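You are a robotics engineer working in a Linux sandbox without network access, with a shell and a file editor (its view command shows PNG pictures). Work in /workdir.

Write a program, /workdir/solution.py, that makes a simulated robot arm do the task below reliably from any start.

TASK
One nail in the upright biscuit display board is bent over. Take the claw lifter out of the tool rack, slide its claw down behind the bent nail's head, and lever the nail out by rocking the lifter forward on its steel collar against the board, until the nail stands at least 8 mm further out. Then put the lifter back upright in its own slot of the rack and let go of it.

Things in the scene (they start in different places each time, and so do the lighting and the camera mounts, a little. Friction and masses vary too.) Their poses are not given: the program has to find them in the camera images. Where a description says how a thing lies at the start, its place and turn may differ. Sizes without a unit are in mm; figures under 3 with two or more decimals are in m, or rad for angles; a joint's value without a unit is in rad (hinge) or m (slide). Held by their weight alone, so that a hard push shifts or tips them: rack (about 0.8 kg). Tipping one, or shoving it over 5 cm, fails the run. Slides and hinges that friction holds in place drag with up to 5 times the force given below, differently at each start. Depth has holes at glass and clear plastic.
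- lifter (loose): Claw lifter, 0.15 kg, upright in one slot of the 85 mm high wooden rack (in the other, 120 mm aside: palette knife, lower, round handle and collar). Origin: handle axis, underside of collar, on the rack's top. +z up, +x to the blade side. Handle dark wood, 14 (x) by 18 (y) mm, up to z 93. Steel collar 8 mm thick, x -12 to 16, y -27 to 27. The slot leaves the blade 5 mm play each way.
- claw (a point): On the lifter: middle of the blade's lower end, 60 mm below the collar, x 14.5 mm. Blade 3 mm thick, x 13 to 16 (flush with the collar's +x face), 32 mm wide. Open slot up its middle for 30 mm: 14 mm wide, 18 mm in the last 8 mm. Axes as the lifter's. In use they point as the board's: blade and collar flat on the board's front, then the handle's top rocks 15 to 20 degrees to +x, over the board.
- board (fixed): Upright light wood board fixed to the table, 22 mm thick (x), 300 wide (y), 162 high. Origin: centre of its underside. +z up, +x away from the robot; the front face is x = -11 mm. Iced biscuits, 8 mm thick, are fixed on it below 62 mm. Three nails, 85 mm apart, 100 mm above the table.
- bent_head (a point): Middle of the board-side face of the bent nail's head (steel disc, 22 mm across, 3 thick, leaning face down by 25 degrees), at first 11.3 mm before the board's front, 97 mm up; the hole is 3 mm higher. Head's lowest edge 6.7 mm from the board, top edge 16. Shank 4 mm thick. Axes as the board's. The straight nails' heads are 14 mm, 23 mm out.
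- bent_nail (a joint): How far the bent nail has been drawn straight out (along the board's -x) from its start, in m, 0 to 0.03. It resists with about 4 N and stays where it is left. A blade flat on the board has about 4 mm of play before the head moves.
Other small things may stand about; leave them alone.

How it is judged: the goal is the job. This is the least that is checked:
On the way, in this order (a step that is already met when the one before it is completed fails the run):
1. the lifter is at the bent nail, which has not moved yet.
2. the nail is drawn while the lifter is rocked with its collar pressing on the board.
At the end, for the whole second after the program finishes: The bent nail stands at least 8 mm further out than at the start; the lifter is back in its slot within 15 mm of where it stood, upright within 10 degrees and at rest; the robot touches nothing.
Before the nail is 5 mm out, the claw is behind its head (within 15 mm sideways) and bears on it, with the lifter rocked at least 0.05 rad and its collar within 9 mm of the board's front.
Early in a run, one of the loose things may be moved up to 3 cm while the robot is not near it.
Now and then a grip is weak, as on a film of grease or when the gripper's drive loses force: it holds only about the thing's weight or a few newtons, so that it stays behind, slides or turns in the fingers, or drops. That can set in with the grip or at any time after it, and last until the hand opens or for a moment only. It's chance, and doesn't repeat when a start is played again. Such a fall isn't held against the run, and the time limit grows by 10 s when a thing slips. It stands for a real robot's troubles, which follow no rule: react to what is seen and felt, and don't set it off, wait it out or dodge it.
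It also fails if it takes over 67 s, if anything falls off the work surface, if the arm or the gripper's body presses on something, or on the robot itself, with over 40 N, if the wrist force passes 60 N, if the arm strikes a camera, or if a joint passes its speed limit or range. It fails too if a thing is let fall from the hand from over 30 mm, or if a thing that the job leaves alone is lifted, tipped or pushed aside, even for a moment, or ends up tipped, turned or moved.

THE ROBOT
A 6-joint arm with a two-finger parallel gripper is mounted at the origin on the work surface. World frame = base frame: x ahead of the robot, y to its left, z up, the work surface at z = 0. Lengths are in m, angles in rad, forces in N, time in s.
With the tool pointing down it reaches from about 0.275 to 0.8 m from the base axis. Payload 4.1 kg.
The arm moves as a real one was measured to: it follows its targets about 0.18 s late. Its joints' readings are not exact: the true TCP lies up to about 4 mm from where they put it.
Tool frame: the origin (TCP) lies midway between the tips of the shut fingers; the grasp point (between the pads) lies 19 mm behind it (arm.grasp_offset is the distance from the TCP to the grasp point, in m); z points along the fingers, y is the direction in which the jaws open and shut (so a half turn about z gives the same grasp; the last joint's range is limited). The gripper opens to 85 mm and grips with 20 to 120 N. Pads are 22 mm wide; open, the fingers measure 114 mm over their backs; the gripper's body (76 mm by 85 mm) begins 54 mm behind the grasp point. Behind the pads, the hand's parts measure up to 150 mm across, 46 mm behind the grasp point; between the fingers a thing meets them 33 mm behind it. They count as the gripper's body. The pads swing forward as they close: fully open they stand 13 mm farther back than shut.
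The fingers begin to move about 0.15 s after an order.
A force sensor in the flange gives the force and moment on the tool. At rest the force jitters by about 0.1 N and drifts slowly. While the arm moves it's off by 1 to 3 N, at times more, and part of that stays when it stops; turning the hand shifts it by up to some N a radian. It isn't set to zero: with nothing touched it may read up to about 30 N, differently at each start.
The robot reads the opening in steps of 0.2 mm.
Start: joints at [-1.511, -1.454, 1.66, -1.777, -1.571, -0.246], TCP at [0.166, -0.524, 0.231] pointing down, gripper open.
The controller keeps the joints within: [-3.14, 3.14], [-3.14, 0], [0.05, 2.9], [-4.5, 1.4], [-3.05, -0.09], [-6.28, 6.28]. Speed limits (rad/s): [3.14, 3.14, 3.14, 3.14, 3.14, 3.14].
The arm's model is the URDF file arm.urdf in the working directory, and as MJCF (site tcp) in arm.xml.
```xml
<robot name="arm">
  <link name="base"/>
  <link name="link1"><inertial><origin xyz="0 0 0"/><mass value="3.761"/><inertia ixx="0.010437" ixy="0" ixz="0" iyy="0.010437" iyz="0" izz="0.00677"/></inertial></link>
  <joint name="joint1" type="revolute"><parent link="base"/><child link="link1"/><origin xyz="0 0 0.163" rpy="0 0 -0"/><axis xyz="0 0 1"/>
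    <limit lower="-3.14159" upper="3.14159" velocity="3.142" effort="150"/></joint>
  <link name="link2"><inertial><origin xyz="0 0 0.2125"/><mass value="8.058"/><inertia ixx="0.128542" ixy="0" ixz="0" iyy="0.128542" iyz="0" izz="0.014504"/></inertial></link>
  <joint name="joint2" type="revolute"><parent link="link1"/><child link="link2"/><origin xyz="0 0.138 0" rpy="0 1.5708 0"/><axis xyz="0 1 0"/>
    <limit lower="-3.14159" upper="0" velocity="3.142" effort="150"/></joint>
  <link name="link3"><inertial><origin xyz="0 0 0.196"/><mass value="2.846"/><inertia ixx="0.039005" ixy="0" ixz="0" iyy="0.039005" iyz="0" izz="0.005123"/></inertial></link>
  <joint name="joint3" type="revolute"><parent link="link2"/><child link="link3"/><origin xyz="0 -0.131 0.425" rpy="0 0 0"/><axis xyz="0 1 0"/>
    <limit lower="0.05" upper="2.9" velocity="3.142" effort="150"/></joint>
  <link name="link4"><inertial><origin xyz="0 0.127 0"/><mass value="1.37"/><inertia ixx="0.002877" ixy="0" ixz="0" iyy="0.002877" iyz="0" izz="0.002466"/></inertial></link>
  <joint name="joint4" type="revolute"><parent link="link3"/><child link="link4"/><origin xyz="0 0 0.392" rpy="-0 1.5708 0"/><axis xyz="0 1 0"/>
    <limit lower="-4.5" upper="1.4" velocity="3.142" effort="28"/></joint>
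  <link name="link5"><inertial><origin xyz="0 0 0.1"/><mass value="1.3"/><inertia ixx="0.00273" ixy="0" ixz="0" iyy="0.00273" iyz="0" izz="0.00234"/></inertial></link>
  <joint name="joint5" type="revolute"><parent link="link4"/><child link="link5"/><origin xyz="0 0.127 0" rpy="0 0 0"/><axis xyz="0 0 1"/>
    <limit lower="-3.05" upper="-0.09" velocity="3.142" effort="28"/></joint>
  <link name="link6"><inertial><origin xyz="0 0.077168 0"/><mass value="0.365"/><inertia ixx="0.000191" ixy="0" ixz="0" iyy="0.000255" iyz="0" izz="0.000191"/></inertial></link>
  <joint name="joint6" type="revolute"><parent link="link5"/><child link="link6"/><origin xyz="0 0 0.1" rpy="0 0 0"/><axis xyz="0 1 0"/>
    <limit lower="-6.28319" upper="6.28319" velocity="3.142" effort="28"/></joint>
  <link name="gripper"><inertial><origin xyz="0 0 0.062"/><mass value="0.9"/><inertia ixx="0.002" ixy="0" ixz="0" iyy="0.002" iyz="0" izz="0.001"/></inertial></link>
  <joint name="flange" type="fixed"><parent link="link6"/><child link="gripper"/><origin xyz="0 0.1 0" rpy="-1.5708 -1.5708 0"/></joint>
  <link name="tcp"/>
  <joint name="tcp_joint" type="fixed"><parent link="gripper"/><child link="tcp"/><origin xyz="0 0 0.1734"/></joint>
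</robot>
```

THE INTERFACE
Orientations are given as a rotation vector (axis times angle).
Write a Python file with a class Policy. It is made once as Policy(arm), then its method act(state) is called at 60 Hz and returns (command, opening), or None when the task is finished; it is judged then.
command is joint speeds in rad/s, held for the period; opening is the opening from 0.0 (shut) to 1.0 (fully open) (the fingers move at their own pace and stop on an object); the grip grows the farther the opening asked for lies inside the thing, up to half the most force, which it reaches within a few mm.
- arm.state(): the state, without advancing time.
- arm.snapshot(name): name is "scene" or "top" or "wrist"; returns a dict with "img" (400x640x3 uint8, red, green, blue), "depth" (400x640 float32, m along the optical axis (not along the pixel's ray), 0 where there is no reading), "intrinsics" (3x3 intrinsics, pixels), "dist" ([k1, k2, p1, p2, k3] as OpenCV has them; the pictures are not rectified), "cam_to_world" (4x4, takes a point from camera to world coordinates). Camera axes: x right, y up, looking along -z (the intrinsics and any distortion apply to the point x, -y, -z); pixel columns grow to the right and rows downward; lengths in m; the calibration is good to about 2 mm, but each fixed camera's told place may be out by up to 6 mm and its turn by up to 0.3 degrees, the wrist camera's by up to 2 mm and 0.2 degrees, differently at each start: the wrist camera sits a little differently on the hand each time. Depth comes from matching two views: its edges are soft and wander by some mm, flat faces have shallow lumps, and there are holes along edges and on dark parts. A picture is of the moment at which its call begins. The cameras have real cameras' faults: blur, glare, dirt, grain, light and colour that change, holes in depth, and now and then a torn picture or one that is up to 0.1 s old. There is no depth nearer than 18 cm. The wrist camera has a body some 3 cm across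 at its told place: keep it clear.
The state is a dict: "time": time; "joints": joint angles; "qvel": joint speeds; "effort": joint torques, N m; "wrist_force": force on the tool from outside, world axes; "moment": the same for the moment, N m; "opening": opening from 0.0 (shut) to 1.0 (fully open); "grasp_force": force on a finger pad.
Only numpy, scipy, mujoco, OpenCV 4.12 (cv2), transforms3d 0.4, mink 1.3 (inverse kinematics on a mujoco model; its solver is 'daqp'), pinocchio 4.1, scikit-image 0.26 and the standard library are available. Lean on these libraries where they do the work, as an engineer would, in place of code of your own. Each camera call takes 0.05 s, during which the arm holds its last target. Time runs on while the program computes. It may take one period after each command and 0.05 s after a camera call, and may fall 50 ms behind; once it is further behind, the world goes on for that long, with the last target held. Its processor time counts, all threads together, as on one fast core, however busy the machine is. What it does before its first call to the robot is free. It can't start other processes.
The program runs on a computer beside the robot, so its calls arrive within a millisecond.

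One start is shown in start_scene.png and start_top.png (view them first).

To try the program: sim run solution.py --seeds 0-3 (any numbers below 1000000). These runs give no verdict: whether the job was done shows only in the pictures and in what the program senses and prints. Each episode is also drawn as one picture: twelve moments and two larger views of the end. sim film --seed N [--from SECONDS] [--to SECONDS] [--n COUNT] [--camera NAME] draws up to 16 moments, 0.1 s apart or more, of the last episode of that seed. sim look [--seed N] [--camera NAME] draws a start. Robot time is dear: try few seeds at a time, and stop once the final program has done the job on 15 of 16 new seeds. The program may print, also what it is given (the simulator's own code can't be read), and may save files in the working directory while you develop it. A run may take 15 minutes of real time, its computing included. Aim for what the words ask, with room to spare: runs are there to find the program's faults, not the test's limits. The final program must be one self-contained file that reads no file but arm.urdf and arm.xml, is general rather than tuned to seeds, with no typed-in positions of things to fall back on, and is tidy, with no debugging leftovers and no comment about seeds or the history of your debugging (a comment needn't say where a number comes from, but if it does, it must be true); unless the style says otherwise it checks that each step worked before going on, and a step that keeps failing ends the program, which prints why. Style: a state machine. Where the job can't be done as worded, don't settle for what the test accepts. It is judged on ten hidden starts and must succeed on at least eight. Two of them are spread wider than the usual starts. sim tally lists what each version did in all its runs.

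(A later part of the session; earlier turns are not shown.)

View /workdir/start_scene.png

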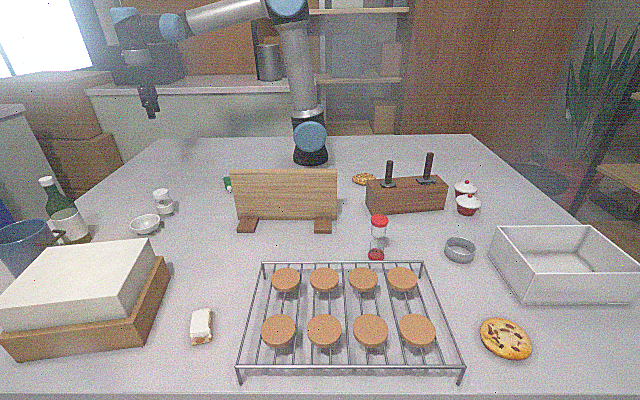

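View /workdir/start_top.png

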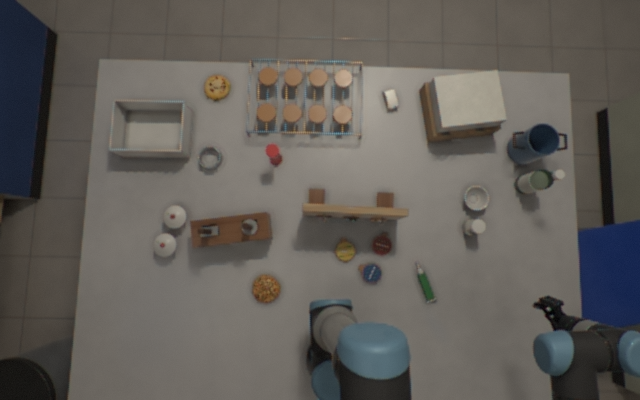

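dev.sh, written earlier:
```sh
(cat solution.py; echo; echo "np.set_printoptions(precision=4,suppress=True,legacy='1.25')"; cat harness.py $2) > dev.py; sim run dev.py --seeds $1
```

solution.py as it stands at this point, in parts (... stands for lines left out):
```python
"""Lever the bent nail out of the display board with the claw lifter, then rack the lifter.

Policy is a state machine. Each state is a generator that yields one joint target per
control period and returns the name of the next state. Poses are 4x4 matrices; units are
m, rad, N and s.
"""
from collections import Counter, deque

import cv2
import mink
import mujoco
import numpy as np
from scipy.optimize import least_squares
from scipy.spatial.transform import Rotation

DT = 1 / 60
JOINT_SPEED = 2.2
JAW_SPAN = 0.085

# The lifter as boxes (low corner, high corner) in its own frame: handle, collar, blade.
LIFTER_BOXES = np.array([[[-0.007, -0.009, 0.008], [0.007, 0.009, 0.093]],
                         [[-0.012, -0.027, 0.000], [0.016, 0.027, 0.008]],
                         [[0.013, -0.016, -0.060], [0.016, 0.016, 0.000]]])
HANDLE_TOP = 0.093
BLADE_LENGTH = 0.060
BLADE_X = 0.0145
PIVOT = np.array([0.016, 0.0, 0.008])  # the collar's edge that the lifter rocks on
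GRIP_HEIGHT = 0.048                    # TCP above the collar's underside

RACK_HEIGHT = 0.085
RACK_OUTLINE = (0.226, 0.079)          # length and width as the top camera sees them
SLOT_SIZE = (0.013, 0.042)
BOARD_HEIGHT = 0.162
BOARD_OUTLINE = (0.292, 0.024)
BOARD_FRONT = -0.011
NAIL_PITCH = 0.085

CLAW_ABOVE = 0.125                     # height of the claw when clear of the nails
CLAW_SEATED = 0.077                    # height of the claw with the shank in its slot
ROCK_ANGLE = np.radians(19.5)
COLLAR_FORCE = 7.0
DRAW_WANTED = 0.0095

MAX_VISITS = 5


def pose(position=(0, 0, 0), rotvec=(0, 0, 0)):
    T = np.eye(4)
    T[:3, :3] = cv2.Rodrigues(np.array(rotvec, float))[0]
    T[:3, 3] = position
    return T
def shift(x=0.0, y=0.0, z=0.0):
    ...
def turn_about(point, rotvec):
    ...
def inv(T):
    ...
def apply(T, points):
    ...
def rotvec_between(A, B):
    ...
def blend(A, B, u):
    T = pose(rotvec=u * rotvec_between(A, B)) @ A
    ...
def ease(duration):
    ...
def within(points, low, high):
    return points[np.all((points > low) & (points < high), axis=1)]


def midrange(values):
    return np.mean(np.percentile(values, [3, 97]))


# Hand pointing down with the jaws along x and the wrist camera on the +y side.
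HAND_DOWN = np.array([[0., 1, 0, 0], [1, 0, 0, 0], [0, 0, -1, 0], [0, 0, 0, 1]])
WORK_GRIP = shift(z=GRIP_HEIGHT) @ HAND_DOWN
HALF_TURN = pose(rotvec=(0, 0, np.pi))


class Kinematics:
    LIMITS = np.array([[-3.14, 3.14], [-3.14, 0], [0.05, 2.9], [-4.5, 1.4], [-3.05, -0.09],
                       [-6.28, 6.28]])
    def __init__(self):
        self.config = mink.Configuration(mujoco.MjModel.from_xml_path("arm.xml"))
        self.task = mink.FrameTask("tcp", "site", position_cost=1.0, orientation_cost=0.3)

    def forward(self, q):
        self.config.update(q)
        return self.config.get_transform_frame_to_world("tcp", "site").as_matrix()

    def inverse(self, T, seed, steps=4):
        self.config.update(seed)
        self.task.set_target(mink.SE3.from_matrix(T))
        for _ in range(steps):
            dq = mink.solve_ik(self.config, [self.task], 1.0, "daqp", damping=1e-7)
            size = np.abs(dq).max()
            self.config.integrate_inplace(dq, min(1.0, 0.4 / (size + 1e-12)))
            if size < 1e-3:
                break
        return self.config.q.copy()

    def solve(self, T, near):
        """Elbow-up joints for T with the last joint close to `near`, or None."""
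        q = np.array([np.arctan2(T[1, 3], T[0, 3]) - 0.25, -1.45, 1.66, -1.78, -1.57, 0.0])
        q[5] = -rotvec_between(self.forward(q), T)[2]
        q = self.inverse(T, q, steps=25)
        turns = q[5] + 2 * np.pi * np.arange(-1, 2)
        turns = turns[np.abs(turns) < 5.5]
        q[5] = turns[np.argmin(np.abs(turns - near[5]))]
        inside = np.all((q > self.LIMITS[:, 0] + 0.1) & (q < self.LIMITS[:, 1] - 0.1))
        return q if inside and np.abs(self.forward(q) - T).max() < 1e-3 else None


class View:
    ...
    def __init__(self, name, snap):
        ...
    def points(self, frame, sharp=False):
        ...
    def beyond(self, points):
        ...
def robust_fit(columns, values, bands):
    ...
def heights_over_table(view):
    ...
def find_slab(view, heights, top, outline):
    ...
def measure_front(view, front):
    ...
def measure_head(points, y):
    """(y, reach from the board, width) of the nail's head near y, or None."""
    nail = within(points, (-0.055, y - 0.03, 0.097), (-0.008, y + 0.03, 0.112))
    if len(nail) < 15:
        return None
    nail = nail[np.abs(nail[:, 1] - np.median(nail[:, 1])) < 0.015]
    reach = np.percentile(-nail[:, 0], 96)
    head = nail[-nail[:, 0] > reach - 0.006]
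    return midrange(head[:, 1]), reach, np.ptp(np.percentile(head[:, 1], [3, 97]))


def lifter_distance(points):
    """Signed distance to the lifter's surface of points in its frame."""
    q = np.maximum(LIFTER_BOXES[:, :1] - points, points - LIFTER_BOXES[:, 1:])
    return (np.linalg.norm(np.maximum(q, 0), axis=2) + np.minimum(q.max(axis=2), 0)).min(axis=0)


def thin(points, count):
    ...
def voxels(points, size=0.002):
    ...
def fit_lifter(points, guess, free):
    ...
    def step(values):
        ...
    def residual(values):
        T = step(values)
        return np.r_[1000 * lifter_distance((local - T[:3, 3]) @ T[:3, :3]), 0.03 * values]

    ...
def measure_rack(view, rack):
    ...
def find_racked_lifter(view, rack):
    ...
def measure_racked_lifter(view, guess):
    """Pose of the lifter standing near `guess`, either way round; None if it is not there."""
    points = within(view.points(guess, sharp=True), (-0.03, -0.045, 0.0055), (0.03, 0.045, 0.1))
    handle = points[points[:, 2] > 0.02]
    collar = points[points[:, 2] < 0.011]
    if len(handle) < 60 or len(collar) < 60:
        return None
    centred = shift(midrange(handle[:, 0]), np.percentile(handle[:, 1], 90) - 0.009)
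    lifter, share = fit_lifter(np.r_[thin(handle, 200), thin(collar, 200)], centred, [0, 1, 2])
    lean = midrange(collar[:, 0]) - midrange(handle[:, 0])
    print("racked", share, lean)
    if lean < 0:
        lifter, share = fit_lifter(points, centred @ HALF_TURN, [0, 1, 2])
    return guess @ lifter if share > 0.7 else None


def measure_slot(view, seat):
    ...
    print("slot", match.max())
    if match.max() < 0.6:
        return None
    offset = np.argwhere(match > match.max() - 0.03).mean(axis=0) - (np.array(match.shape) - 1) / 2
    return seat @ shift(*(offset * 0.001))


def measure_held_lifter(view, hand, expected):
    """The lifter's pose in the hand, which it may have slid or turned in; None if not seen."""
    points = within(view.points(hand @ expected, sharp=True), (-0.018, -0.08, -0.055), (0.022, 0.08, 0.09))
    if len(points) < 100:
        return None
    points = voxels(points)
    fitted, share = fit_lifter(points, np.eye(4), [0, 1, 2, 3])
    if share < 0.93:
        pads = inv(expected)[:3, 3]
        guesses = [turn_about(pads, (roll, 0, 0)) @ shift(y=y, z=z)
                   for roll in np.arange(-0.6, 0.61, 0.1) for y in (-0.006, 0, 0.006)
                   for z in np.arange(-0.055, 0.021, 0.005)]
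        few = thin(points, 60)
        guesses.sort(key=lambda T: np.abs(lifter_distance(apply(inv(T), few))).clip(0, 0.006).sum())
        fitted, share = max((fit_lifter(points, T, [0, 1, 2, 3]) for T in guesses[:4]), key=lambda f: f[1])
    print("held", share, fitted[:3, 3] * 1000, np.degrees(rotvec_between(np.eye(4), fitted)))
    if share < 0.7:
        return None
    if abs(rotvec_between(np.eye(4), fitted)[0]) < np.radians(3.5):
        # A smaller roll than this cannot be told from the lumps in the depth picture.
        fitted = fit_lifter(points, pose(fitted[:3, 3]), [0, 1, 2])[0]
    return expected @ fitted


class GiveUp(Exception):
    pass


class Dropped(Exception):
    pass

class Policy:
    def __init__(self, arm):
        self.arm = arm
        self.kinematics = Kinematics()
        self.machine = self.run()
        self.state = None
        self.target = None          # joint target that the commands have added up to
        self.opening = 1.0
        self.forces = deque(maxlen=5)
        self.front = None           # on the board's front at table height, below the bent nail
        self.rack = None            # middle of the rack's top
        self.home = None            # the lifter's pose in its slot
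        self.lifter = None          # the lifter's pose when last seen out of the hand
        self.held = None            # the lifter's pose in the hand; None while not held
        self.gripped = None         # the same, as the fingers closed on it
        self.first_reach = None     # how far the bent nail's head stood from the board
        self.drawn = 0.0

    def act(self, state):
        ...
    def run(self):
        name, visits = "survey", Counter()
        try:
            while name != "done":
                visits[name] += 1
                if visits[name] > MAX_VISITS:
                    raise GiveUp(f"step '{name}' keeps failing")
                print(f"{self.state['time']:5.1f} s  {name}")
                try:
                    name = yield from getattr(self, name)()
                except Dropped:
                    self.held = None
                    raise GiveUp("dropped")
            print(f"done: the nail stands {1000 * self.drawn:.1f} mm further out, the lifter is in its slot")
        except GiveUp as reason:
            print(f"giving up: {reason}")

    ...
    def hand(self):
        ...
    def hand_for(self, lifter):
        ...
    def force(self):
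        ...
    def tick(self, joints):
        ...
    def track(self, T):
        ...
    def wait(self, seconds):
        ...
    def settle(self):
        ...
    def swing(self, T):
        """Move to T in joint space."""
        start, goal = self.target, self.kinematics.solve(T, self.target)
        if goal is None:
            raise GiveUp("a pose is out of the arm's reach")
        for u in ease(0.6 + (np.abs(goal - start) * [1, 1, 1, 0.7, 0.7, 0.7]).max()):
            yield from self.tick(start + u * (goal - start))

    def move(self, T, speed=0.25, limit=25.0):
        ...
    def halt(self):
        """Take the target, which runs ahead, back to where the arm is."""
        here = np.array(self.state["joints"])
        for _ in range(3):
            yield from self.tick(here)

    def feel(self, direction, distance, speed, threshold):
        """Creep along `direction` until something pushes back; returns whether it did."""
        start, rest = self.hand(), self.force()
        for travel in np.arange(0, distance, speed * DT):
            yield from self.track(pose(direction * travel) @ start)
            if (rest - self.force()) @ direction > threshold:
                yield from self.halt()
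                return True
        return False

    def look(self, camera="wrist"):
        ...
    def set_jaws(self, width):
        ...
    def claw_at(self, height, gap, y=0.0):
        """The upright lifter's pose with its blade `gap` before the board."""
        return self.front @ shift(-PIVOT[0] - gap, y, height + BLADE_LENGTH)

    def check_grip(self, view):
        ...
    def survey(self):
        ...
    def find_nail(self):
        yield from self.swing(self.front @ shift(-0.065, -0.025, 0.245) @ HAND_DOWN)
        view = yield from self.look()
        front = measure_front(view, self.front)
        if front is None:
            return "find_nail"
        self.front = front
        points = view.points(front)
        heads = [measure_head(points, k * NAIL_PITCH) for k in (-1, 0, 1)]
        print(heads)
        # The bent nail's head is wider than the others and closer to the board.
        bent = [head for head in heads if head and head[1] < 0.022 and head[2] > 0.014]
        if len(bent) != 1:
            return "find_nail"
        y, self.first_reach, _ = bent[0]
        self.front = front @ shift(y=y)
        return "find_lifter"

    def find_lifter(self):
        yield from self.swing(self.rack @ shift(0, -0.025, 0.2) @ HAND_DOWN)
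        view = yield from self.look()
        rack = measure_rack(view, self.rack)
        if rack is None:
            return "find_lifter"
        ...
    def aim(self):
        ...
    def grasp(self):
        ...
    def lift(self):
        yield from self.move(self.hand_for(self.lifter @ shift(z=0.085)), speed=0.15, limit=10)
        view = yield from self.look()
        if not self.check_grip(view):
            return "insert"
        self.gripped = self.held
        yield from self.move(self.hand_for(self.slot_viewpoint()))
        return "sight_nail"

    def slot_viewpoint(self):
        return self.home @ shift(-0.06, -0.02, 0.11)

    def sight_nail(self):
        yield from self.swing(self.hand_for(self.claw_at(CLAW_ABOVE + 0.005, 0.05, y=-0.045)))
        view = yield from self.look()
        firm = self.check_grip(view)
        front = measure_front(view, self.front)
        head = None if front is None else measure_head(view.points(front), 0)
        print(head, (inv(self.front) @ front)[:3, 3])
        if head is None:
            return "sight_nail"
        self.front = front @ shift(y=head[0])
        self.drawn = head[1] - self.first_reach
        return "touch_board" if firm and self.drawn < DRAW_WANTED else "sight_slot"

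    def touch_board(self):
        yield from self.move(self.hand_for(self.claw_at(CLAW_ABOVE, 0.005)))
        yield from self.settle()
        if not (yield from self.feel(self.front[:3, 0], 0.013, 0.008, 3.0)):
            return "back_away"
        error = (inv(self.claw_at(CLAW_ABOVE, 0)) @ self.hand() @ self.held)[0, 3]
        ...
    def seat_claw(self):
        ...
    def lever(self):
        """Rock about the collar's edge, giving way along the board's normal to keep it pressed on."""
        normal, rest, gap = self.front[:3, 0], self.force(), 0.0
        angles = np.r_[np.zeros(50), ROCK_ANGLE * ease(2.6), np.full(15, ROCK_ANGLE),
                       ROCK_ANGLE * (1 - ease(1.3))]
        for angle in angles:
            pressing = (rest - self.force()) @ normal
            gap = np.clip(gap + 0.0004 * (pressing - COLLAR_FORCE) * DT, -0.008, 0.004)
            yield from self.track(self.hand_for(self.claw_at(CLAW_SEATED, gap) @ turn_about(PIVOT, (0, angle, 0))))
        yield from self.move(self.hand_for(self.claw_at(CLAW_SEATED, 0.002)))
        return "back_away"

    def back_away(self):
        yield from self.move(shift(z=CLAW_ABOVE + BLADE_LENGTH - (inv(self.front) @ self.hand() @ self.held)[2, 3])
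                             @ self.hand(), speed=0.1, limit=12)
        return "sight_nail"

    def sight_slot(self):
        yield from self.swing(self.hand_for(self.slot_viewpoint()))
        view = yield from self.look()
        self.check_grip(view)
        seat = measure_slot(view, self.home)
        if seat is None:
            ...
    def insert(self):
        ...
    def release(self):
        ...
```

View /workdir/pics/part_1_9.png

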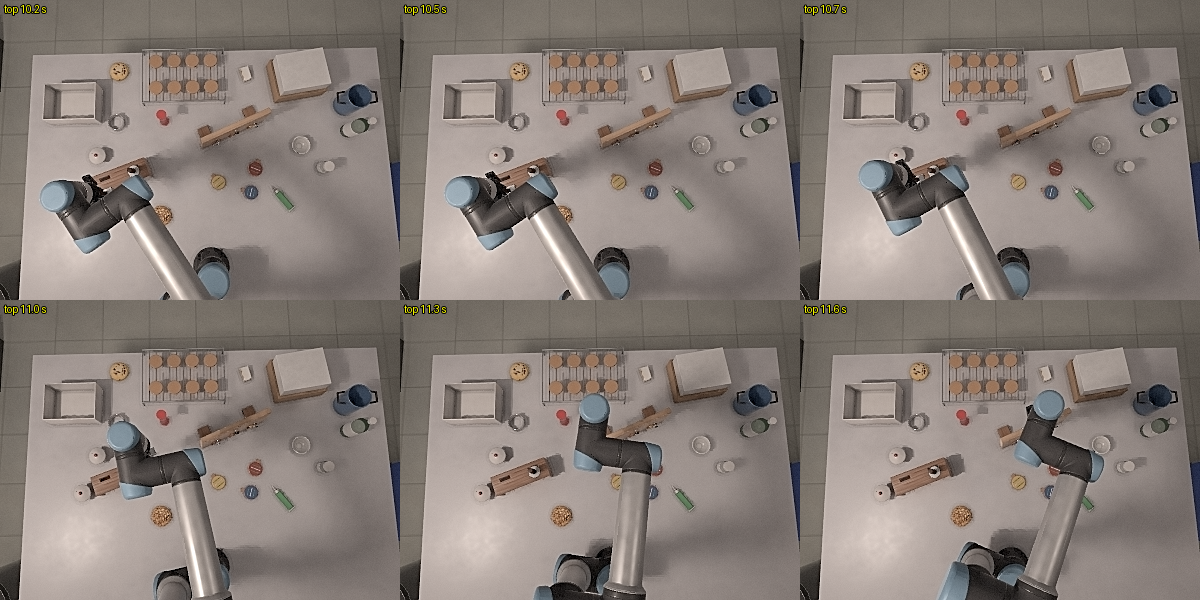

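```bash
cd /workdir; cp solution.py v1.py; python3 - <<'E'
s=open('solution.py').read()
def rep(a,b):
    global s
    assert s.count(a)==1,(s.count(a),a); s=s.replace(a,b)
def between(a,b,new):
    global s
    i=s.index(a); j=s.index(b,i) if b else len(s); s=s[:i]+new+s[j:]
rep("from collections import Counter, deque\n","from collections import Counter, deque\nfrom itertools import product\n")
rep("from scipy.spatial.transform","from scipy.spatial import cKDTree\nfrom scipy.spatial.transform")
rep("JAW_SPAN = 0.085\n",'''JAW_SPAN = 0.085
JAW_READY = 0.044
PAD_DEPTH = 0.019                      # from the TCP back to the middle of the pads

# Boxes (low corner, high corner) round the hand at JAW_READY, in the tool frame:
# fingers, lower links, upper links, body, camera.
HAND_BOXES = np.array([[[-0.011, -0.037, -0.038], [0.011, 0.037, 0.000]],
                       [[-0.018, -0.055, -0.055], [0.018, 0.055, -0.038]],
                       [[-0.020, -0.071, -0.110], [0.020, 0.071, -0.055]],
                       [[-0.038, -0.043, -0.175], [0.038, 0.043, -0.073]],
                       [[0.038, -0.035, -0.164], [0.093, 0.009, -0.120]]])
LINK_RADIUS = 0.062
''')
rep("# The lifter as boxes (low corner, high corner) in its own frame","# The lifter as boxes in its own frame")
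rep("SLOT_SIZE = (0.013, 0.042)\n","RACK_BOX = np.array([[[-0.036, -0.111, -RACK_HEIGHT], [0.036, 0.111, 0.0]]])\nKNIFE_BOX = np.array([[[-0.024, -0.024, 0.0], [0.024, 0.024, 0.08]]])\nSLOT_SIZE = (0.013, 0.042)\nSLOT_PITCH = 0.12\n")
rep("NAIL_PITCH = 0.085\n",'''NAIL_PITCH = 0.085
# The board from the middle of its front's lower edge: panel, feet, biscuits.
BOARD_BOXES = np.array([[[0.000, -0.150, 0.0], [0.022, 0.150, BOARD_HEIGHT]],
                        [[0.022, -0.130, 0.0], [0.075, 0.130, 0.025]],
                        [[-0.008, -0.112, 0.0], [0.000, 0.112, 0.062]]])
''')
rep("DRAW_WANTED = 0.0095\n","DRAW_WANTED = 0.0095\nTRAVEL_HEIGHT = 0.32\nFIRM_GRIP = 25.0\n")
rep("# Hand pointing down with",'''def box_distance(boxes, points):
    """Signed distance of each point to the nearest of the boxes."""
    q = np.maximum(boxes[:, :1] - points, points - boxes[:, 1:])
    return (np.linalg.norm(np.maximum(q, 0), axis=2) + np.minimum(q.max(axis=2), 0)).min(axis=0)


def box_points(boxes, spacing):
    """Points over the faces of the boxes, corners included."""
    faces = []
    for low, high in boxes:
        axes = [np.linspace(a, b, int((b - a) / spacing) + 2) for a, b in zip(low, high)]
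        grid = np.stack(np.meshgrid(*axes), axis=-1).reshape(-1, 3)
        faces.append(grid[np.any((grid == low) | (grid == high), axis=1)])
    return np.concatenate(faces)


def segment_distance(start, end, points):
    along = ((points - start) @ (end - start) / np.sum((end - start) ** 2)).clip(0, 1)
    return np.linalg.norm(points - start - np.outer(along, end - start), axis=1)


def at_height(T, z):
    return shift(z=z - T[2, 3]) @ T


HAND_CORNERS = box_points(HAND_BOXES, 1.0)
LIFTER_CORE = box_points(LIFTER_BOXES + [[0.0014], [-0.0014]], 0.005)

# Hand pointing down with''')
rep('''    def inverse(self, T''','''    def skeleton(self, q):
        """Ends of the upper arm, and the chain of points from the elbow to the flange."""
        self.config.update(q)
        data = self.config.data
        shoulder = data.body("link2")
        upper_arm = shoulder.xpos + np.outer([0, 0.425], shoulder.xmat.reshape(3, 3)[:, 2])
        return upper_arm, np.array([data.body(name).xpos for name in ("link3", "link4", "link5", "link6", "gripper")])

    def inverse(self, T''')
rep('''        q[5] = -rotvec_between(self.forward(q), T)[2]
        q = self.inverse(T, q, steps=25)
''','''        q[5] = -rotvec_between(self.forward(q), T)[2]
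        start = self.forward(q)
        for u in (0.25, 0.5, 0.75, 1.0):
            q = self.inverse(blend(start, T, u), q, steps=8)
''')
between("def lifter_distance","def thin","")
s=s.replace("lifter_distance(","box_distance(LIFTER_BOXES, ")
rep('''    print("racked", share, lean)
''','')
between("def measure_held_lifter","class GiveUp",'''def measure_held_lifter(points, hand, expected):
    """The lifter's pose in the hand, which it may have slid or turned in; None if not seen."""
    tool = inv(expected)
    jaws = int(abs(tool[1, 1]) > 0.7)   # the lifter's axis along which the jaws shut
    low, high = np.array([-0.08, -0.08, -0.065]), np.array([0.08, 0.08, 0.09])
    low[jaws], high[jaws] = LIFTER_BOXES[1, 0, jaws] - 0.006, LIFTER_BOXES[1, 1, jaws] + 0.006
    points = within(apply(inv(hand @ expected), points), low, high)
    if len(points) < 100:
        return None
    points, free = voxels(points), [0, 1, 2, 3 + jaws]
    fitted, share = fit_lifter(points, np.eye(4), free)
    if share < 0.93:
        about, across = np.eye(3)[jaws], np.eye(3)[1 - jaws]
        guesses = [turn_about(tool[:3, 3], turn * about) @ pose(side * across + (0, 0, slide))
                   for turn, side, slide in product(np.arange(-0.6, 0.61, 0.1), (-0.006, 0, 0.006),
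                                                    np.arange(-0.055, 0.021, 0.005))]
        fits = [fit_lifter(points, T, free) for T in closest_poses(points, guesses, 4)]
        fitted, share = max([(fitted, share + 0.03)] + fits, key=lambda fit: fit[1])
    print("held", share, fitted[:3, 3] * 1000, np.degrees(rotvec_between(np.eye(4), fitted)))
    if share < 0.7:
        return None
    if np.linalg.norm(rotvec_between(np.eye(4), fitted)) < np.radians(2.5):
        # A smaller turn than this cannot be told from the lumps in the depth picture.
        fitted = fit_lifter(points, pose(fitted[:3, 3]), [0, 1, 2])[0]
    return expected @ fitted


def closest_poses(points, guesses, count):
    few, guesses = thin(points, 60), np.array(guesses)
    local = (few - guesses[:, None, :3, 3]) @ guesses[:, :3, :3]
    distance = np.abs(box_distance(LIFTER_BOXES, local.reshape(-1, 3))).reshape(len(guesses), -1)
    return guesses[np.argsort(distance.clip(0, 0.006).sum(axis=1))[:count]]


def largest_clusters(points, count):
    cells = ((points[:, :2] - points[:, :2].min(axis=0)) / 0.004).astype(int)
    image = np.zeros(cells.max(axis=0) + 1, np.uint8)
    image[tuple(cells.T)] = 1
    labels = cv2.connectedComponents(cv2.dilate(image, np.ones((3, 3), np.uint8)))[1][tuple(cells.T)]
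    return [points[labels == label] for label, size in Counter(labels).most_common(count) if size > 80]


def locate_lifter(view, cluster):
    """(score, pose) of the lifter lying or hanging any way round in a cluster of points."""
    middle = cluster.mean(axis=0)
    long_axis = np.linalg.svd(cluster - middle, full_matrices=False)[2][0]
    peak = np.median(cluster[cluster[:, 2] > cluster[:, 2].max() - 0.006], axis=0)
    families = []
    for axis in (long_axis, -long_axis):
        along = np.eye(4)
        along[:3, :3] = Rotation.align_vectors([axis], [(0, 0, 1)])[0].as_matrix()
        families.append([pose(middle - (0, 0, 0.004)) @ along @ pose((0, 0, -z), (0, 0, spin)) @ pose(rotvec=(0, tilt, 0))
                         for spin, z, tilt in product(np.radians(np.arange(0, 360, 20)),
                                                      np.arange(0.005, 0.06, 0.006), (-0.15, 0, 0.15))])
    leans = np.arange(-0.6, 0.61, 0.15)
    families.append([pose(peak, (a, b, 0)) @ pose((0, 0, -HANDLE_TOP), (0, 0, spin))
                     for spin, a, b in product(np.radians(np.arange(0, 360, 20)), leans, leans)])
    fits = [fit_lifter(cluster, T, range(6))[0] for family in families for T in closest_poses(cluster, family, 3)]
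    best = max(fits, key=lambda T: lifter_score(view, cluster, T))
    fits = [fit_lifter(cluster, best @ turn, range(6))[0] for turn in (np.eye(4), HALF_TURN)]
    return max(((lifter_score(view, cluster, T), T) for T in fits), key=lambda fit: fit[0])


def lifter_score(view, points, lifter):
    """Up to 1: rises with the points explained, falls where the camera sees through the model."""
    explained = np.sum(np.abs(box_distance(LIFTER_BOXES, apply(inv(lifter), points))) < 0.002)
    core = apply(lifter, LIFTER_CORE)
    impossible = np.mean((view.beyond(core) > 0.005) | (core[:, 2] < -0.006))
    return explained / max(len(points), 400) - 2 * impossible


def rescue_grips():
    """Ways to hold the handle (the hand's pose on the lifter), most convenient first."""
    grips = []
    for spin, tilt, height, depth in product(range(0, 360, 90), (0, 25, 45, 60, 75, 90, -25, -45, -60, -75, -90),
                                             (GRIP_HEIGHT + PAD_DEPTH, 0.08), (PAD_DEPTH, 0.012, 0.007, 0.003, 0.0)):
        grip = (pose((0, 0, height), (0, 0, np.radians(spin))) @ HAND_DOWN
                @ pose(rotvec=(0, -np.radians(tilt), 0)) @ shift(z=depth))
        # With a positive tilt the blade is in the wrist camera's view.
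        cost = abs(tilt) + 40 * (tilt < 0) + 5 * (spin > 0) + 1000 * (PAD_DEPTH - depth) + 500 * height
        if depth > 0.01 or abs(tilt) > 25:
            grips.append((cost, grip))
    return [grip for _, grip in sorted(grips, key=lambda item: item[0])]


''')
between("class Policy",None,open('/dev/stdin').read() if False else '@@POLICY@@')
open('head.txt','w').write(s)
E
cat > pol.txt <<'E'
class Policy:
    def __init__(self, arm):
        self.arm = arm
        self.kinematics = Kinematics()
        self.grips = rescue_grips()
        self.machine = self.run()
        self.visits = Counter()
        self.state = None
        self.target = None          # joint target that the commands have added up to
        self.opening = 1.0
        self.forces = deque(maxlen=5)
        self.board = None           # middle of the lower edge of the board's front
        self.front = None           # the same edge, below the bent nail
        self.rack = None            # middle of the rack's top
        self.clutter = None         # points on the things that are to be left alone
        self.home = None            # the lifter's pose in its slot
        self.flipped = False        # whether it is to be parked there back to front
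        self.lifter = None          # the lifter's pose when last seen out of the hand
        self.held = None            # the lifter's pose in the hand; None while not held
        self.gripped = None         # the same, before any slip
        self.first_reach = None     # how far the bent nail's head stood from the board
        self.drawn = 0.0
        self.failure = None

    def act(self, state):
        self.state = state
        self.forces.append(state["wrist_force"])
        if self.target is None:
            self.target = np.array(state["joints"])
        wanted = next(self.machine, None)
        if wanted is None:
            return None
        speed = (wanted - self.target) / DT
        speed *= min(1.0, JOINT_SPEED / (np.abs(speed).max() + 1e-9))
        self.target = self.target + speed * DT
        return speed, self.opening

    def run(self):
        name = "survey"
        while name != "done":
            print(f"{self.state['time']:5.1f} s  {name}")
            self.visits[name] += 1
            try:
                if self.visits[name] > MAX_VISITS:
                    raise GiveUp(f"step '{name}' keeps failing")
                name = yield from getattr(self, name)()
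            except Dropped:
                print("the lifter has slipped out of the fingers")
                self.lifter, self.held = self.hand() @ self.held, None
                name = "search"
            except GiveUp as reason:
                print(f"giving up: {reason}")
                name = "sight_slot" if self.held is not None and not self.failure else "done"
                self.failure = reason
        if not self.failure:
            print(f"the nail stands {1000 * self.drawn:.1f} mm further out and the lifter is in its slot")

    # Motion and sensing

    def hand(self):
        return self.kinematics.forward(self.target)

    def hand_for(self, lifter):
        return lifter @ inv(self.held)

    def force(self):
        return np.mean(self.forces, axis=0)

    def tick(self, joints):
        yield joints
        if self.held is not None and self.state["opening"] * JAW_SPAN < 0.005:
            raise Dropped

    def track(self, T):
        yield from self.tick(self.kinematics.inverse(T, self.target))

    def wait(self, seconds):
        for _ in range(round(seconds / DT)):
            yield from self.tick(self.target)

    def settle(self):
        for _ in range(round(0.8 / DT)):
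            if np.abs(self.state["joints"] - self.target).max() < 0.002:
                break
            yield from self.tick(self.target)
        yield from self.wait(0.12)

    def swing(self, T):
        """Move to T in joint space; only for use above everything on the table."""
        start, goal = self.target, self.kinematics.solve(T, self.target)
        if goal is None:
            raise GiveUp("a pose is out of the arm's reach")
        for u in ease(0.6 + (np.abs(goal - start) * [1, 1, 1, 0.7, 0.7, 0.7]).max()):
            yield from self.tick(start + u * (goal - start))

    def move(self, T, speed=0.25, limit=20.0, bow=np.zeros(3)):
        """Move to T on a straight line, or on one whose middle is displaced by `bow`.

        Stops and returns False if the force changes by more than `limit`."""
        start, rest = self.hand(), self.force()
        span = max((np.linalg.norm(T[:3, 3] - start[:3, 3]) + np.linalg.norm(bow)) / speed,
                   np.linalg.norm(rotvec_between(start, T)) / 1.2)
        for u in ease(0.35 + span):
            yield from self.track(pose(4 * u * (1 - u) * bow) @ blend(start, T, u))
            if np.linalg.norm(self.force() - rest) > limit:
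                yield from self.halt()
                return False
        return True

    def hop(self, T):
        """Go up, across and down to T."""
        if self.hand()[2, 3] < TRAVEL_HEIGHT - 0.01:
            yield from self.move(at_height(self.hand(), TRAVEL_HEIGHT))
        yield from self.swing(at_height(T, max(TRAVEL_HEIGHT, T[2, 3])))
        return (yield from self.move(T))

    def carry(self, lifter):
        """Take the upright lifter along in front of the rack and the board, or else over them."""
        start, goal = self.hand() @ self.held, self.hand_for(lifter)
        u = np.linspace(0, 1, 40)[:, None]
        line = (1 - u) * start[:3, 3] + u * lifter[:3, 3]
        inward = -line[20] * (1, 1, 0) / np.linalg.norm(line[20, :2])
        if np.linalg.norm(rotvec_between(start, lifter)) < 1.6:
            for bow in np.outer(np.arange(0, 0.16, 0.02), inward):
                path = line + 4 * u * (1 - u) * bow
                room = self.fixture_distance(path - (0, 0, BLADE_LENGTH), rack_top=False)
                if room.min() > 0.055 and np.linalg.norm(path[:, :2], axis=1).min() > 0.28:
                    return (yield from self.move(goal, speed=0.3, bow=bow))
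        return (yield from self.hop(goal))

    def halt(self):
        """Take the target, which runs ahead, back to where the arm is."""
        here = np.array(self.state["joints"])
        for _ in range(6):
            yield from self.tick(here)

    def feel(self, direction, distance, speed, threshold):
        """Creep along `direction` until something pushes back; returns whether it did."""
        start, rest = self.hand(), self.force()
        for travel in np.arange(0, distance, speed * DT):
            yield from self.track(pose(direction * travel) @ start)
            if (rest - self.force()) @ direction > threshold:
                yield from self.halt()
                return True
        return False

    def look(self, camera="wrist"):
        yield from self.settle()
        return View(camera, self.arm.snapshot(camera))

    def set_jaws(self, width):
        self.opening = width / JAW_SPAN
        yield from self.wait(0.25)
        for _ in range(15):
            before = self.state["opening"]
            yield from self.wait(0.07)
            if abs(self.state["opening"] - before) < 0.004:
                break

    def close_on(self, grip):
        """Shut the fingers on the handle; returns whether it is between them."""
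        yield from self.settle()
        yield from self.set_jaws(0)
        if 0.011 < self.state["opening"] * JAW_SPAN < 0.021:
            self.held = self.gripped = inv(grip)
            return True
        yield from self.set_jaws(JAW_READY)
        return False

    def check_grip(self, view):
        """Measure the lifter in the hand; returns whether it is still held firmly as it was."""
        points = view.points(np.eye(4), sharp=True)
        points = points[np.linalg.norm(points - self.hand()[:3, 3], axis=1) < 0.16]
        held = measure_held_lifter(points[self.fixture_distance(points) > 0.005], self.hand(), self.held)
        if held is None:
            return False
        self.held = held
        slip = inv(self.gripped) @ held
        return (np.linalg.norm(slip[:3, 3]) < 0.005 and slip[2, 2] > np.cos(np.radians(5))
                and self.state["grasp_force"] > FIRM_GRIP)

    # What is known of the scene

    def nail_finished(self):
        return self.drawn >= DRAW_WANTED or self.failure is not None

    def claw_at(self, height, gap, y=0.0):
        """The upright lifter's pose with its blade `gap` before the board."""
        return self.front @ shift(-PIVOT[0] - gap, y, height + BLADE_LENGTH)

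    def seat(self, flipped):
        return self.home @ turn_about((BLADE_X, 0, 0), (0, 0, np.pi * flipped))

    def slot_viewpoint(self, flipped, held):
        """Where the lifter is held so that the wrist camera sees its slot."""
        above = self.seat(flipped) @ shift(z=0.11)
        pointing = (above @ inv(held))[:3, 2] * (1, 1, 0)
        if np.linalg.norm(pointing) > 0.6:
            return pose(-0.07 * pointing) @ above
        return pose(-0.06 * self.rack[:3, 0]) @ above @ shift(y=-0.02)

    def fixtures(self):
        slot_y = apply(inv(self.rack), self.home[:3, 3])[1]
        knife = self.rack @ shift(y=-np.sign(slot_y) * SLOT_PITCH / 2)
        return [(self.board, BOARD_BOXES), (knife, KNIFE_BOX), (self.rack, RACK_BOX)]

    def fixture_distance(self, points, rack_top=True):
        return np.min([box_distance(boxes, apply(inv(frame), points))
                       for frame, boxes in self.fixtures()[:2 + rack_top]], axis=0)

    def sort_points(self, view):
        """Split a view into the table's height, all that stands on it, and what is new there."""
        points = within(view.points(np.eye(4), sharp=True), (0.1, -0.7, -0.02), (0.9, 0.7, 0.26))
        table = np.median(points[points[:, 2] < 0.012, 2])
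        standing = voxels(points[points[:, 2] > table + 0.004])
        known = cKDTree(self.clutter).query(standing, distance_upper_bound=0.011)[0] < np.inf
        return table, standing, standing[~known & (self.fixture_distance(standing) > 0.004)]

    def hand_fits(self, T, obstacles, table):
        near = obstacles[np.linalg.norm(obstacles - T[:3, 3], axis=1) < 0.21]
        return (apply(T, HAND_CORNERS)[:, 2].min() > table + 0.0015
                and not np.any(box_distance(HAND_BOXES, apply(inv(T), near)) < 0.003))

    def arm_fits(self, T, obstacles):
        q = self.kinematics.solve(T, self.target)
        if q is None or not -2.8 < q[4] < -0.35:
            return False
        upper_arm, chain = self.kinematics.skeleton(q)
        hand = np.r_[apply(T, HAND_CORNERS), chain[-2:]]
        return (chain[:, 2].min() > LINK_RADIUS + 0.01
                and all(segment_distance(a, b, obstacles).min() > LINK_RADIUS for a, b in zip(chain, chain[1:]))
                and segment_distance(*chain[:2], hand).min() > LINK_RADIUS
                and segment_distance(*upper_arm, hand).min() > 2 * LINK_RADIUS)

    def plan_rescue(self, standing, table):
        """(grip, flipped) that both picks the fallen lifter up and stands it in its slot, or None."""
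        fixed = np.concatenate([apply(frame, box_points(boxes, 0.008)) for frame, boxes in self.fixtures()])
        others = standing[box_distance(LIFTER_BOXES, apply(inv(self.lifter), standing)) > 0.008]
        at_pick = np.r_[fixed, voxels(others, 0.005)]
        at_rack = np.r_[fixed, self.clutter]
        for grip in self.grips:
            pick = self.lifter @ grip
            if pick[2, 2] > -0.6 or not self.hand_fits(pick, at_pick, table):
                continue
            back = pick @ shift(z=-0.09)
            way_in = [pick @ shift(z=-0.04), back, shift(z=0.06) @ back, at_height(back, TRAVEL_HEIGHT)]
            if not all(self.hand_fits(T, at_pick, table) and self.arm_fits(T, at_rack) for T in [pick] + way_in):
                continue
            for flipped in (False, True):
                place, sight = self.seat(flipped) @ grip, self.slot_viewpoint(flipped, inv(grip)) @ grip
                way_out = [place, place @ shift(z=-0.07), sight, at_height(sight, TRAVEL_HEIGHT)]
                if all(self.hand_fits(T, at_rack, table) and self.arm_fits(T, at_rack) for T in way_out):
                    return grip, flipped
        return None

    # States of the job

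    def survey(self):
        view = yield from self.look("top")
        heights = heights_over_table(view)
        board = find_slab(view, heights, BOARD_HEIGHT, BOARD_OUTLINE)
        rack = find_slab(view, heights, RACK_HEIGHT, RACK_OUTLINE)
        if board is None or rack is None:
            return "survey"
        self.board = board @ shift(x=BOARD_FRONT)
        self.rack = rack @ shift(z=RACK_HEIGHT)
        tops = np.dstack([view.grid[..., :2], heights])[(heights > 0.006) & (heights < 0.22)]
        for frame, boxes in ((self.board, BOARD_BOXES), (self.rack, RACK_BOX)):
            tops = tops[box_distance(boxes, apply(inv(frame), tops * (1, 1, 0))) > 0.02]
        self.clutter = voxels(np.concatenate([tops * (1, 1, k) for k in (1, 0.75, 0.5, 0.25)]), 0.006)
        yield from self.move(shift(z=0.05) @ self.hand())
        return "find_nail"

    def find_nail(self):
        retry = self.visits["find_nail"] - 1
        yield from self.swing(self.board @ shift(-0.065 - 0.01 * retry, -0.037 + 0.01 * retry * (-1) ** retry, 0.255)
                              @ HAND_DOWN)
        view = yield from self.look()
        front = measure_front(view, self.board)
        if front is None:
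            return "find_nail"
        points = view.points(front)
        heads = {k: measure_head(points, k * NAIL_PITCH) for k in (-1, 0, 1)}
        print(heads)
        if None in heads.values():
            return "find_nail"
        # The bent nail's head is closer to the board than the others.
        bent, second, _ = sorted(heads, key=lambda k: heads[k][1])
        if heads[second][1] - heads[bent][1] < 0.003:
            return "find_nail"
        y, self.first_reach = heads[bent]
        self.front = front @ shift(y=y)
        board = self.front @ shift(y=-bent * NAIL_PITCH)
        self.clutter += (board - self.board)[:3, 3]
        self.board = board
        return "find_lifter"

    def find_lifter(self):
        yield from self.swing(self.rack @ shift(0, -0.025, 0.2) @ HAND_DOWN)
        view = yield from self.look()
        rack = measure_rack(view, self.rack)
        if rack is None:
            return "find_lifter"
        self.rack = rack
        lifter = find_racked_lifter(view, rack)
        if lifter is None:
            return "find_lifter" if self.home is None else "search"
        self.lifter = lifter
        return "aim"

    def aim(self):
        self.opening = JAW_READY / JAW_SPAN
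        yield from self.move(self.lifter @ shift(z=0.125) @ HAND_DOWN)
        view = yield from self.look()
        lifter = measure_racked_lifter(view, self.lifter)
        if lifter is None:
            return "find_lifter"
        change = inv(self.lifter) @ lifter
        self.lifter = lifter
        if np.linalg.norm(change[:3, 3]) > 0.008:
            return "find_lifter"
        if self.home is None:
            self.home = lifter
        if self.nail_finished() and np.linalg.norm((lifter - self.home)[:3, 3]) < 0.009:
            return "done"
        return "grasp" if change[0, 0] > 0 else "aim"

    def grasp(self):
        above = self.hand()
        if (yield from self.move(self.lifter @ WORK_GRIP, speed=0.15, limit=8)):
            if (yield from self.close_on(WORK_GRIP)):
                self.flipped = False
                return "lift"
        yield from self.move(above)
        return "find_lifter"

    def lift(self):
        yield from self.move(self.hand_for(self.lifter @ shift(z=0.085)), speed=0.15)
        view = yield from self.look()
        if not self.check_grip(view):
            self.flipped = self.lifter[:3, 0] @ self.home[:3, 0] < 0
            return "insert"
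        self.gripped = self.held
        yield from self.move(pose(-0.06 * self.rack[:3, 0] + (0, 0, 0.025)) @ self.hand())
        return "sight_slot" if self.nail_finished() else "sight_nail"

    def sight_nail(self):
        yield from self.carry(self.claw_at(CLAW_ABOVE + 0.005, 0.05, y=-0.045))
        view = yield from self.look()
        firm = self.check_grip(view)
        front = measure_front(view, self.front)
        head = None if front is None else measure_head(view.points(front), 0)
        print(head)
        if head is None:
            return "sight_nail"
        self.front = front @ shift(y=head[0])
        self.drawn = head[1] - self.first_reach
        return "touch_board" if firm and not self.nail_finished() else "sight_slot"

    def touch_board(self):
        if not (yield from self.move(self.hand_for(self.claw_at(CLAW_ABOVE, 0.005)), limit=7)):
            return "back_away"
        yield from self.settle()
        if not (yield from self.feel(self.front[:3, 0], 0.012, 0.008, 3.0)):
            return "back_away"
        error = (inv(self.claw_at(CLAW_ABOVE, 0)) @ self.hand() @ self.held)[0, 3]
        print("touch", error)
        if error < -0.003:
            return "back_away"
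        self.front = self.front @ shift(x=error)
        yield from self.move(self.hand_for(self.claw_at(CLAW_ABOVE, 0.0015)))
        return "seat_claw"

    def seat_claw(self):
        seated = yield from self.move(self.hand_for(self.claw_at(CLAW_SEATED, 0.0015)), speed=0.035, limit=6)
        yield from self.settle()
        return "lever" if seated else "back_away"

    def lever(self):
        """Rock about the collar's edge, giving way along the board's normal to keep it pressed on."""
        rest, gap = self.force(), 0.0
        angles = np.r_[np.zeros(35), ROCK_ANGLE * ease(2.4), np.full(15, ROCK_ANGLE),
                       ROCK_ANGLE * (1 - ease(1.2))]
        for angle in angles:
            pressing = (rest - self.force()) @ self.front[:3, 0]
            gap = np.clip(gap + 0.0004 * (pressing - COLLAR_FORCE) * DT, -0.008, 0.004)
            rocked = self.claw_at(CLAW_SEATED, gap) @ turn_about(PIVOT, (0, angle, 0))
            yield from self.track(self.hand_for(rocked))
            if np.linalg.norm(self.force() - rest) > 35:
                yield from self.halt()
                break
        yield from self.move(self.hand_for(self.claw_at(CLAW_SEATED, 0.002)), limit=50)
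        return "back_away"

    def back_away(self):
        here = (inv(self.claw_at(CLAW_ABOVE, 0)) @ self.hand() @ self.held)[:3, 3]
        yield from self.move(shift(z=-here[2]) @ self.hand(), speed=0.1)
        yield from self.move(self.hand_for(self.claw_at(CLAW_ABOVE + 0.005, 0.05, y=-0.045)))
        return "sight_nail"

    def sight_slot(self):
        yield from self.carry(self.slot_viewpoint(self.flipped, self.held))
        view = yield from self.look()
        self.check_grip(view)
        slot = measure_slot(view, self.home)
        if slot is not None:
            print("seat", (inv(self.home) @ slot)[:3, 3])
            # Seen at a slant the slot seems a little nearer than it is, so the place
            # that the lifter came from counts too unless the rack has moved.
            moved = np.linalg.norm((slot - self.home)[:3, 3]) > 0.005
            self.home = slot if moved else blend(self.home, slot, 0.5)
        yield from self.move(self.hand_for(self.seat(self.flipped) @ shift(z=0.075)))
        return "insert"

    def insert(self):
        seat = self.seat(self.flipped)
        if ((yield from self.move(self.hand_for(seat @ shift(z=0.05)), speed=0.04, limit=5))
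                and (yield from self.move(self.hand_for(seat @ shift(z=0.004)), speed=0.08, limit=6))):
            yield from self.settle()
            yield from self.feel(-seat[:3, 2], 0.010, 0.01, 3.0)
            return "release"
        yield from self.move(self.hand_for(seat @ shift(z=0.11)), speed=0.1)
        return "sight_slot"

    def release(self):
        self.lifter, self.held = self.seat(self.flipped), None
        yield from self.set_jaws(JAW_READY)
        yield from self.move(self.hand() @ shift(z=-0.07), speed=0.15)
        if np.linalg.norm(rotvec_between(self.hand(), self.lifter @ HAND_DOWN)) > 0.3:
            yield from self.hop(self.lifter @ shift(z=0.125) @ HAND_DOWN)
        return "aim"

    # States that fetch a fallen lifter

    def search(self):
        self.opening = JAW_READY / JAW_SPAN
        yield from self.wait(0.4)
        aside = (0, 0, 0.2, -0.2, 0)[self.visits["search"] - 1]
        above = self.board.copy()
        above[:3, 3] = apply(pose(self.board[:3, :2] @ (-0.05, aside)), self.lifter[:3, 3])
        yield from self.hop(at_height(above, TRAVEL_HEIGHT) @ HAND_DOWN)
        view = yield from self.look()
        if find_racked_lifter(view, self.rack) is not None:
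            return "find_lifter"
        _, _, new = self.sort_points(view)
        fits = [locate_lifter(view, cluster) for cluster in largest_clusters(new, 3)] if len(new) else []
        print("search", [fit[0] for fit in fits])
        score, lifter = max(fits, key=lambda fit: fit[0], default=(0, None))
        if score < 0.3:
            return "search"
        self.lifter = lifter
        return "inspect"

    def inspect(self):
        middle = apply(self.lifter, np.array([0, 0, 0.03]))
        above = self.board.copy()
        above[:3, 3] = middle + self.board[:3, :2] @ (-0.04, -0.01)
        yield from self.move(at_height(above, max(0.2, middle[2] + 0.13)) @ HAND_DOWN)
        view = yield from self.look()
        table, standing, new = self.sort_points(view)
        near = new[np.linalg.norm(new - middle, axis=1) < 0.1]
        score, lifter = locate_lifter(view, near) if len(near) > 80 else (0, None)
        print("inspect", score, lifter)
        if score < 0.45:
            return "search"
        self.lifter = lifter
        plan = self.plan_rescue(standing, table)
        if plan is None:
            raise GiveUp("the fallen lifter lies where the hand cannot take it")
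        self.rescue_grip, self.flipped = plan
        print("plan", plan)
        return "pick_up"

    def pick_up(self):
        grip = self.rescue_grip
        yield from self.hop(self.lifter @ grip @ shift(z=-0.09))
        view = yield from self.look()
        _, _, new = self.sort_points(view)
        near = new[box_distance(LIFTER_BOXES, apply(inv(self.lifter), new)) < 0.008]
        if len(near) > 80:
            refit = fit_lifter(near, self.lifter, [0, 1, 2])
            print("refit", refit[1], (inv(self.lifter) @ refit[0])[:3, 3])
            self.lifter = refit[0]
        pick = self.lifter @ grip
        if (yield from self.move(pick @ shift(z=-0.008), speed=0.12, limit=7)):
            yield from self.move(pick, speed=0.02, limit=4)
            if (yield from self.close_on(inv(self.lifter) @ self.hand())):
                return "raise_lifter"
        yield from self.move(pick @ shift(z=-0.09))
        return "search"

    def raise_lifter(self):
        upright = self.lifter[2, 2] > 0.7
        way_out = 0.06 * self.lifter[:3, 2] if upright else (0, 0, 0.06) - 0.03 * self.hand()[:3, 2]
        yield from self.move(pose(way_out) @ self.hand(), speed=0.1)
        if np.allclose(self.rescue_grip, WORK_GRIP) and not self.nail_finished():
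            return "sight_nail"
        return "sight_slot"
E
python3 - <<'E'
s=open('head.txt').read().replace('@@POLICY@@',open('pol.txt').read())
s=s.replace('''"""(y, reach from the board, width) of''','''"""(y, reach from the board) of''').replace("reach, np.ptp(np.percentile(head[:, 1], [3, 97]))","reach")
s=s.replace("        self.first_reach = None ","        self.rescue_grip = None     # the hand's pose on a fallen lifter\n        self.first_reach = None ")
open('solution.py','w').write(s)
E
cat > sab1.py <<'E'

# forced slips for development: (state, visit, delay, duration), chosen from the start's force offset
_CASES={5955:('back_away',1,0.0,.5),1553:('sight_nail',1,1.0,.5),448:('touch_board',1,.3,.5),5312:('sight_slot',1,1.0,.5)}
def sabotage(s,st,r):
    c=_CASES.get(int(abs(s.log[0][0]['wrist_force'][0])*1000))
    if c and s.visits[c[0]]>=c[1]:
        if not hasattr(s,'t0'): s.t0=st['time']
        if 0<st['time']-s.t0-c[2]<c[3]: return r[0],0.0165/.085
    return r
E
sh dev.sh 0-3 sab1.py | cut -c1-150
```

```text
seed 0: ran (32.69 s, 0.06 s of it while the program computed)
  peaks (forces smoothed over 0.04 s; joint_speed as a share of its limit): {'wrist_N': 8.7, 'joint_speed': 0.55}
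  printed:
      0.0 s  survey
      0.7 s  find_nail
    {-1: (-0.08435079392091072, 0.023925404797092893), 0: (0.0017172582643793974, 0.01770572795662264), 1: (0.08583742245057978, 0.0234348779186421)}
      2.9 s  find_lifter
      4.6 s  aim
      5.8 s  grasp
      7.5 s  lift
    held 0.975 [ 0.3555 -0.1894 -0.2293] [0.537 0.    0.   ]
      9.4 s  sight_nail
    held 0.9775 [-0.2315  0.6186 -0.1569] [0.4312 0.     0.    ]
    (7.122108439387362e-05, 0.01797127892443647)
     12.0 s  touch_board
    touch 0.0010283986851436196
     14.4 s  seat_claw
     16.3 s  lever
     21.1 s  back_away
     22.5 s  sight_nail
    held 0.9375 [  3.5192   2.7537 -39.147 ] [-2.1765  0.      0.    ]
    (-0.0001236012895273527, 0.030658253742344068)
     23.0 s  sight_slot
    held 0.95 [ 0.3517 -1.8248  0.7959] [-2.2689  0.      0.    ]
    slot 0.79089266
    seat [-0.0029  0.0019 -0.0004]
     26.3 s  insert
     29.2 s  release
     30.5 s  aim
    the nail stands 13.0 mm further out and the lifter is in its slot
    d/run_5955.pkl
seed 1: ran (19.47 s, 0.68 s of it while the program computed)
  peaks (forces smoothed over 0.04 s; joint_speed as a share of its limit): {'wrist_N': 2.26, 'joint_speed': 0.6}
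  printed:
      0.0 s  survey
      0.7 s  find_nail
    {-1: (-0.09149651083723576, 0.023481501142572025), 0: (-0.0071187801615554686, 0.02312210399036761), 1: (0.07712400852863135, 0.017650981195030804
      3.2 s  find_lifter
      4.9 s  aim
      6.0 s  grasp
      7.8 s  lift
    held 0.9725 [-1.4837  0.4827 -0.2069] [0.1676 0.     0.    ]
      9.7 s  sight_nail
    (0.0006433427800726114, 0.017670458644103052)
     11.2 s  sight_slot
    the lifter has slipped out of the fingers
     11.4 s  search
    search [0.09634009831118895, -0.17482202397044244, 0.3882716049382716]
     13.6 s  inspect
    inspect 0 None
     16.9 s  search
    giving up: a pose is out of the arm's reach
    d/run_1553.pkl
seed 2: ran (28.68 s, 2.53 s of it while the program computed)
  peaks (forces smoothed over 0.04 s; joint_speed as a share of its limit): {'wrist_N': 2.01, 'joint_speed': 0.57}
  printed:
      0.0 s  survey
      0.7 s  find_nail
    {-1: (-0.08212292894855222, 0.017920140709389288), 0: (0.003021935896447844, 0.023358483457812627), 1: (0.08728627609498071, 0.023614893054075794)
      3.0 s  find_lifter
      4.7 s  aim
      5.9 s  grasp
      7.6 s  lift
    held 0.9875 [-0.3881 -0.0383 -0.0971] [0.158 0.    0.   ]
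      9.4 s  sight_nail
    held 0.9875 [ 0.5284  0.5183 -0.0541] [0.3489 0.     0.    ]
    (-0.000914232087951009, 0.01824927972508077)
     11.5 s  touch_board
    the lifter has slipped out of the fingers
     12.6 s  search
    search [-0.03023074020162808, -0.3331481481481482, -0.533858024691358]
     14.8 s  search
    search [0.7618076301221719, -0.3632716049382716, -0.3002469135802469]
     17.0 s  inspect
    inspect 0.035603026257231885 [[ 0.0513  0.6867 -0.7251  0.4303]
     [-0.0252  0.7267  0.6865 -0.0788]
     [ 0.9984 -0.017   0.0546  0.0163]
     [ 0.      0.      0.      1.    ]]
     19.0 s  search
    search [-0.3662051108859619]
     22.1 s  search
    search [-0.8710802469135803]
     24.7 s  search
    search [-0.12649470033229038, -0.003677436301549819]
     26.7 s  search
    giving up: step 'search' keeps failing
    d/run_448.pkl
seed 3: ran (38.95 s, 2.38 s of it while the program computed)
  peaks (forces smoothed over 0.04 s; joint_speed as a share of its limit): {'wrist_N': 9.83, 'joint_speed': 0.61}
  printed:
      0.0 s  survey
      0.7 s  find_nail
    {-1: (-0.08109053405165007, 0.01808463006818576), 0: (0.0028518959691045424, 0.023688082809314875), 1: (0.08879961488708449, 0.023518621591320038)
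      3.2 s  find_lifter
      5.2 s  aim
      6.3 s  grasp
      8.0 s  lift
    held 0.9925 [-0.4888  0.3011 -0.0962] [0.1646 0.     0.    ]
      9.8 s  sight_nail
    held 0.9925 [ 0.1119  0.3347 -0.1431] [0.468 0.    0.   ]
    (-0.00012584170090460933, 0.017792437195817988)
     12.4 s  touch_board
    touch 0.0007771411265959632
     14.8 s  seat_claw
     16.6 s  lever
     21.4 s  back_away
     22.8 s  sight_nail
    held 0.98 [-0.1924 -0.26   -0.0845] [0.4209 0.     0.    ]
    (3.687025471939016e-05, 0.02978731409070984)
     23.3 s  sight_slot
    the lifter has slipped out of the fingers
     25.1 s  search
    search [-0.20782868176233105, -0.31342592592592594, -0.3424691358024692]
     27.4 s  search
    search [-0.18359147025813694, -0.2433024691358025, 0.02552469135802471]
     29.4 s  search
    search []
     32.0 s  search
    search [-0.6199336128581412, -0.05580560407243196, -0.24145061728395067]
     34.4 s  search
    search [-0.04898847831337283, -0.2691666666666666, 0.03172839506172839]
     37.0 s  search
    giving up: step 'search' keeps failing
    d/run_5312.pkl
seed 0 drawn, picture: /workdir/pics/film_23_0.png
seed 1 drawn, picture: /workdir/pics/film_23_1.png
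seed 2 drawn, picture: /workdir/pics/film_23_2.png
seed 3 drawn, picture: /workdir/pics/film_23_3.png
4 run
```

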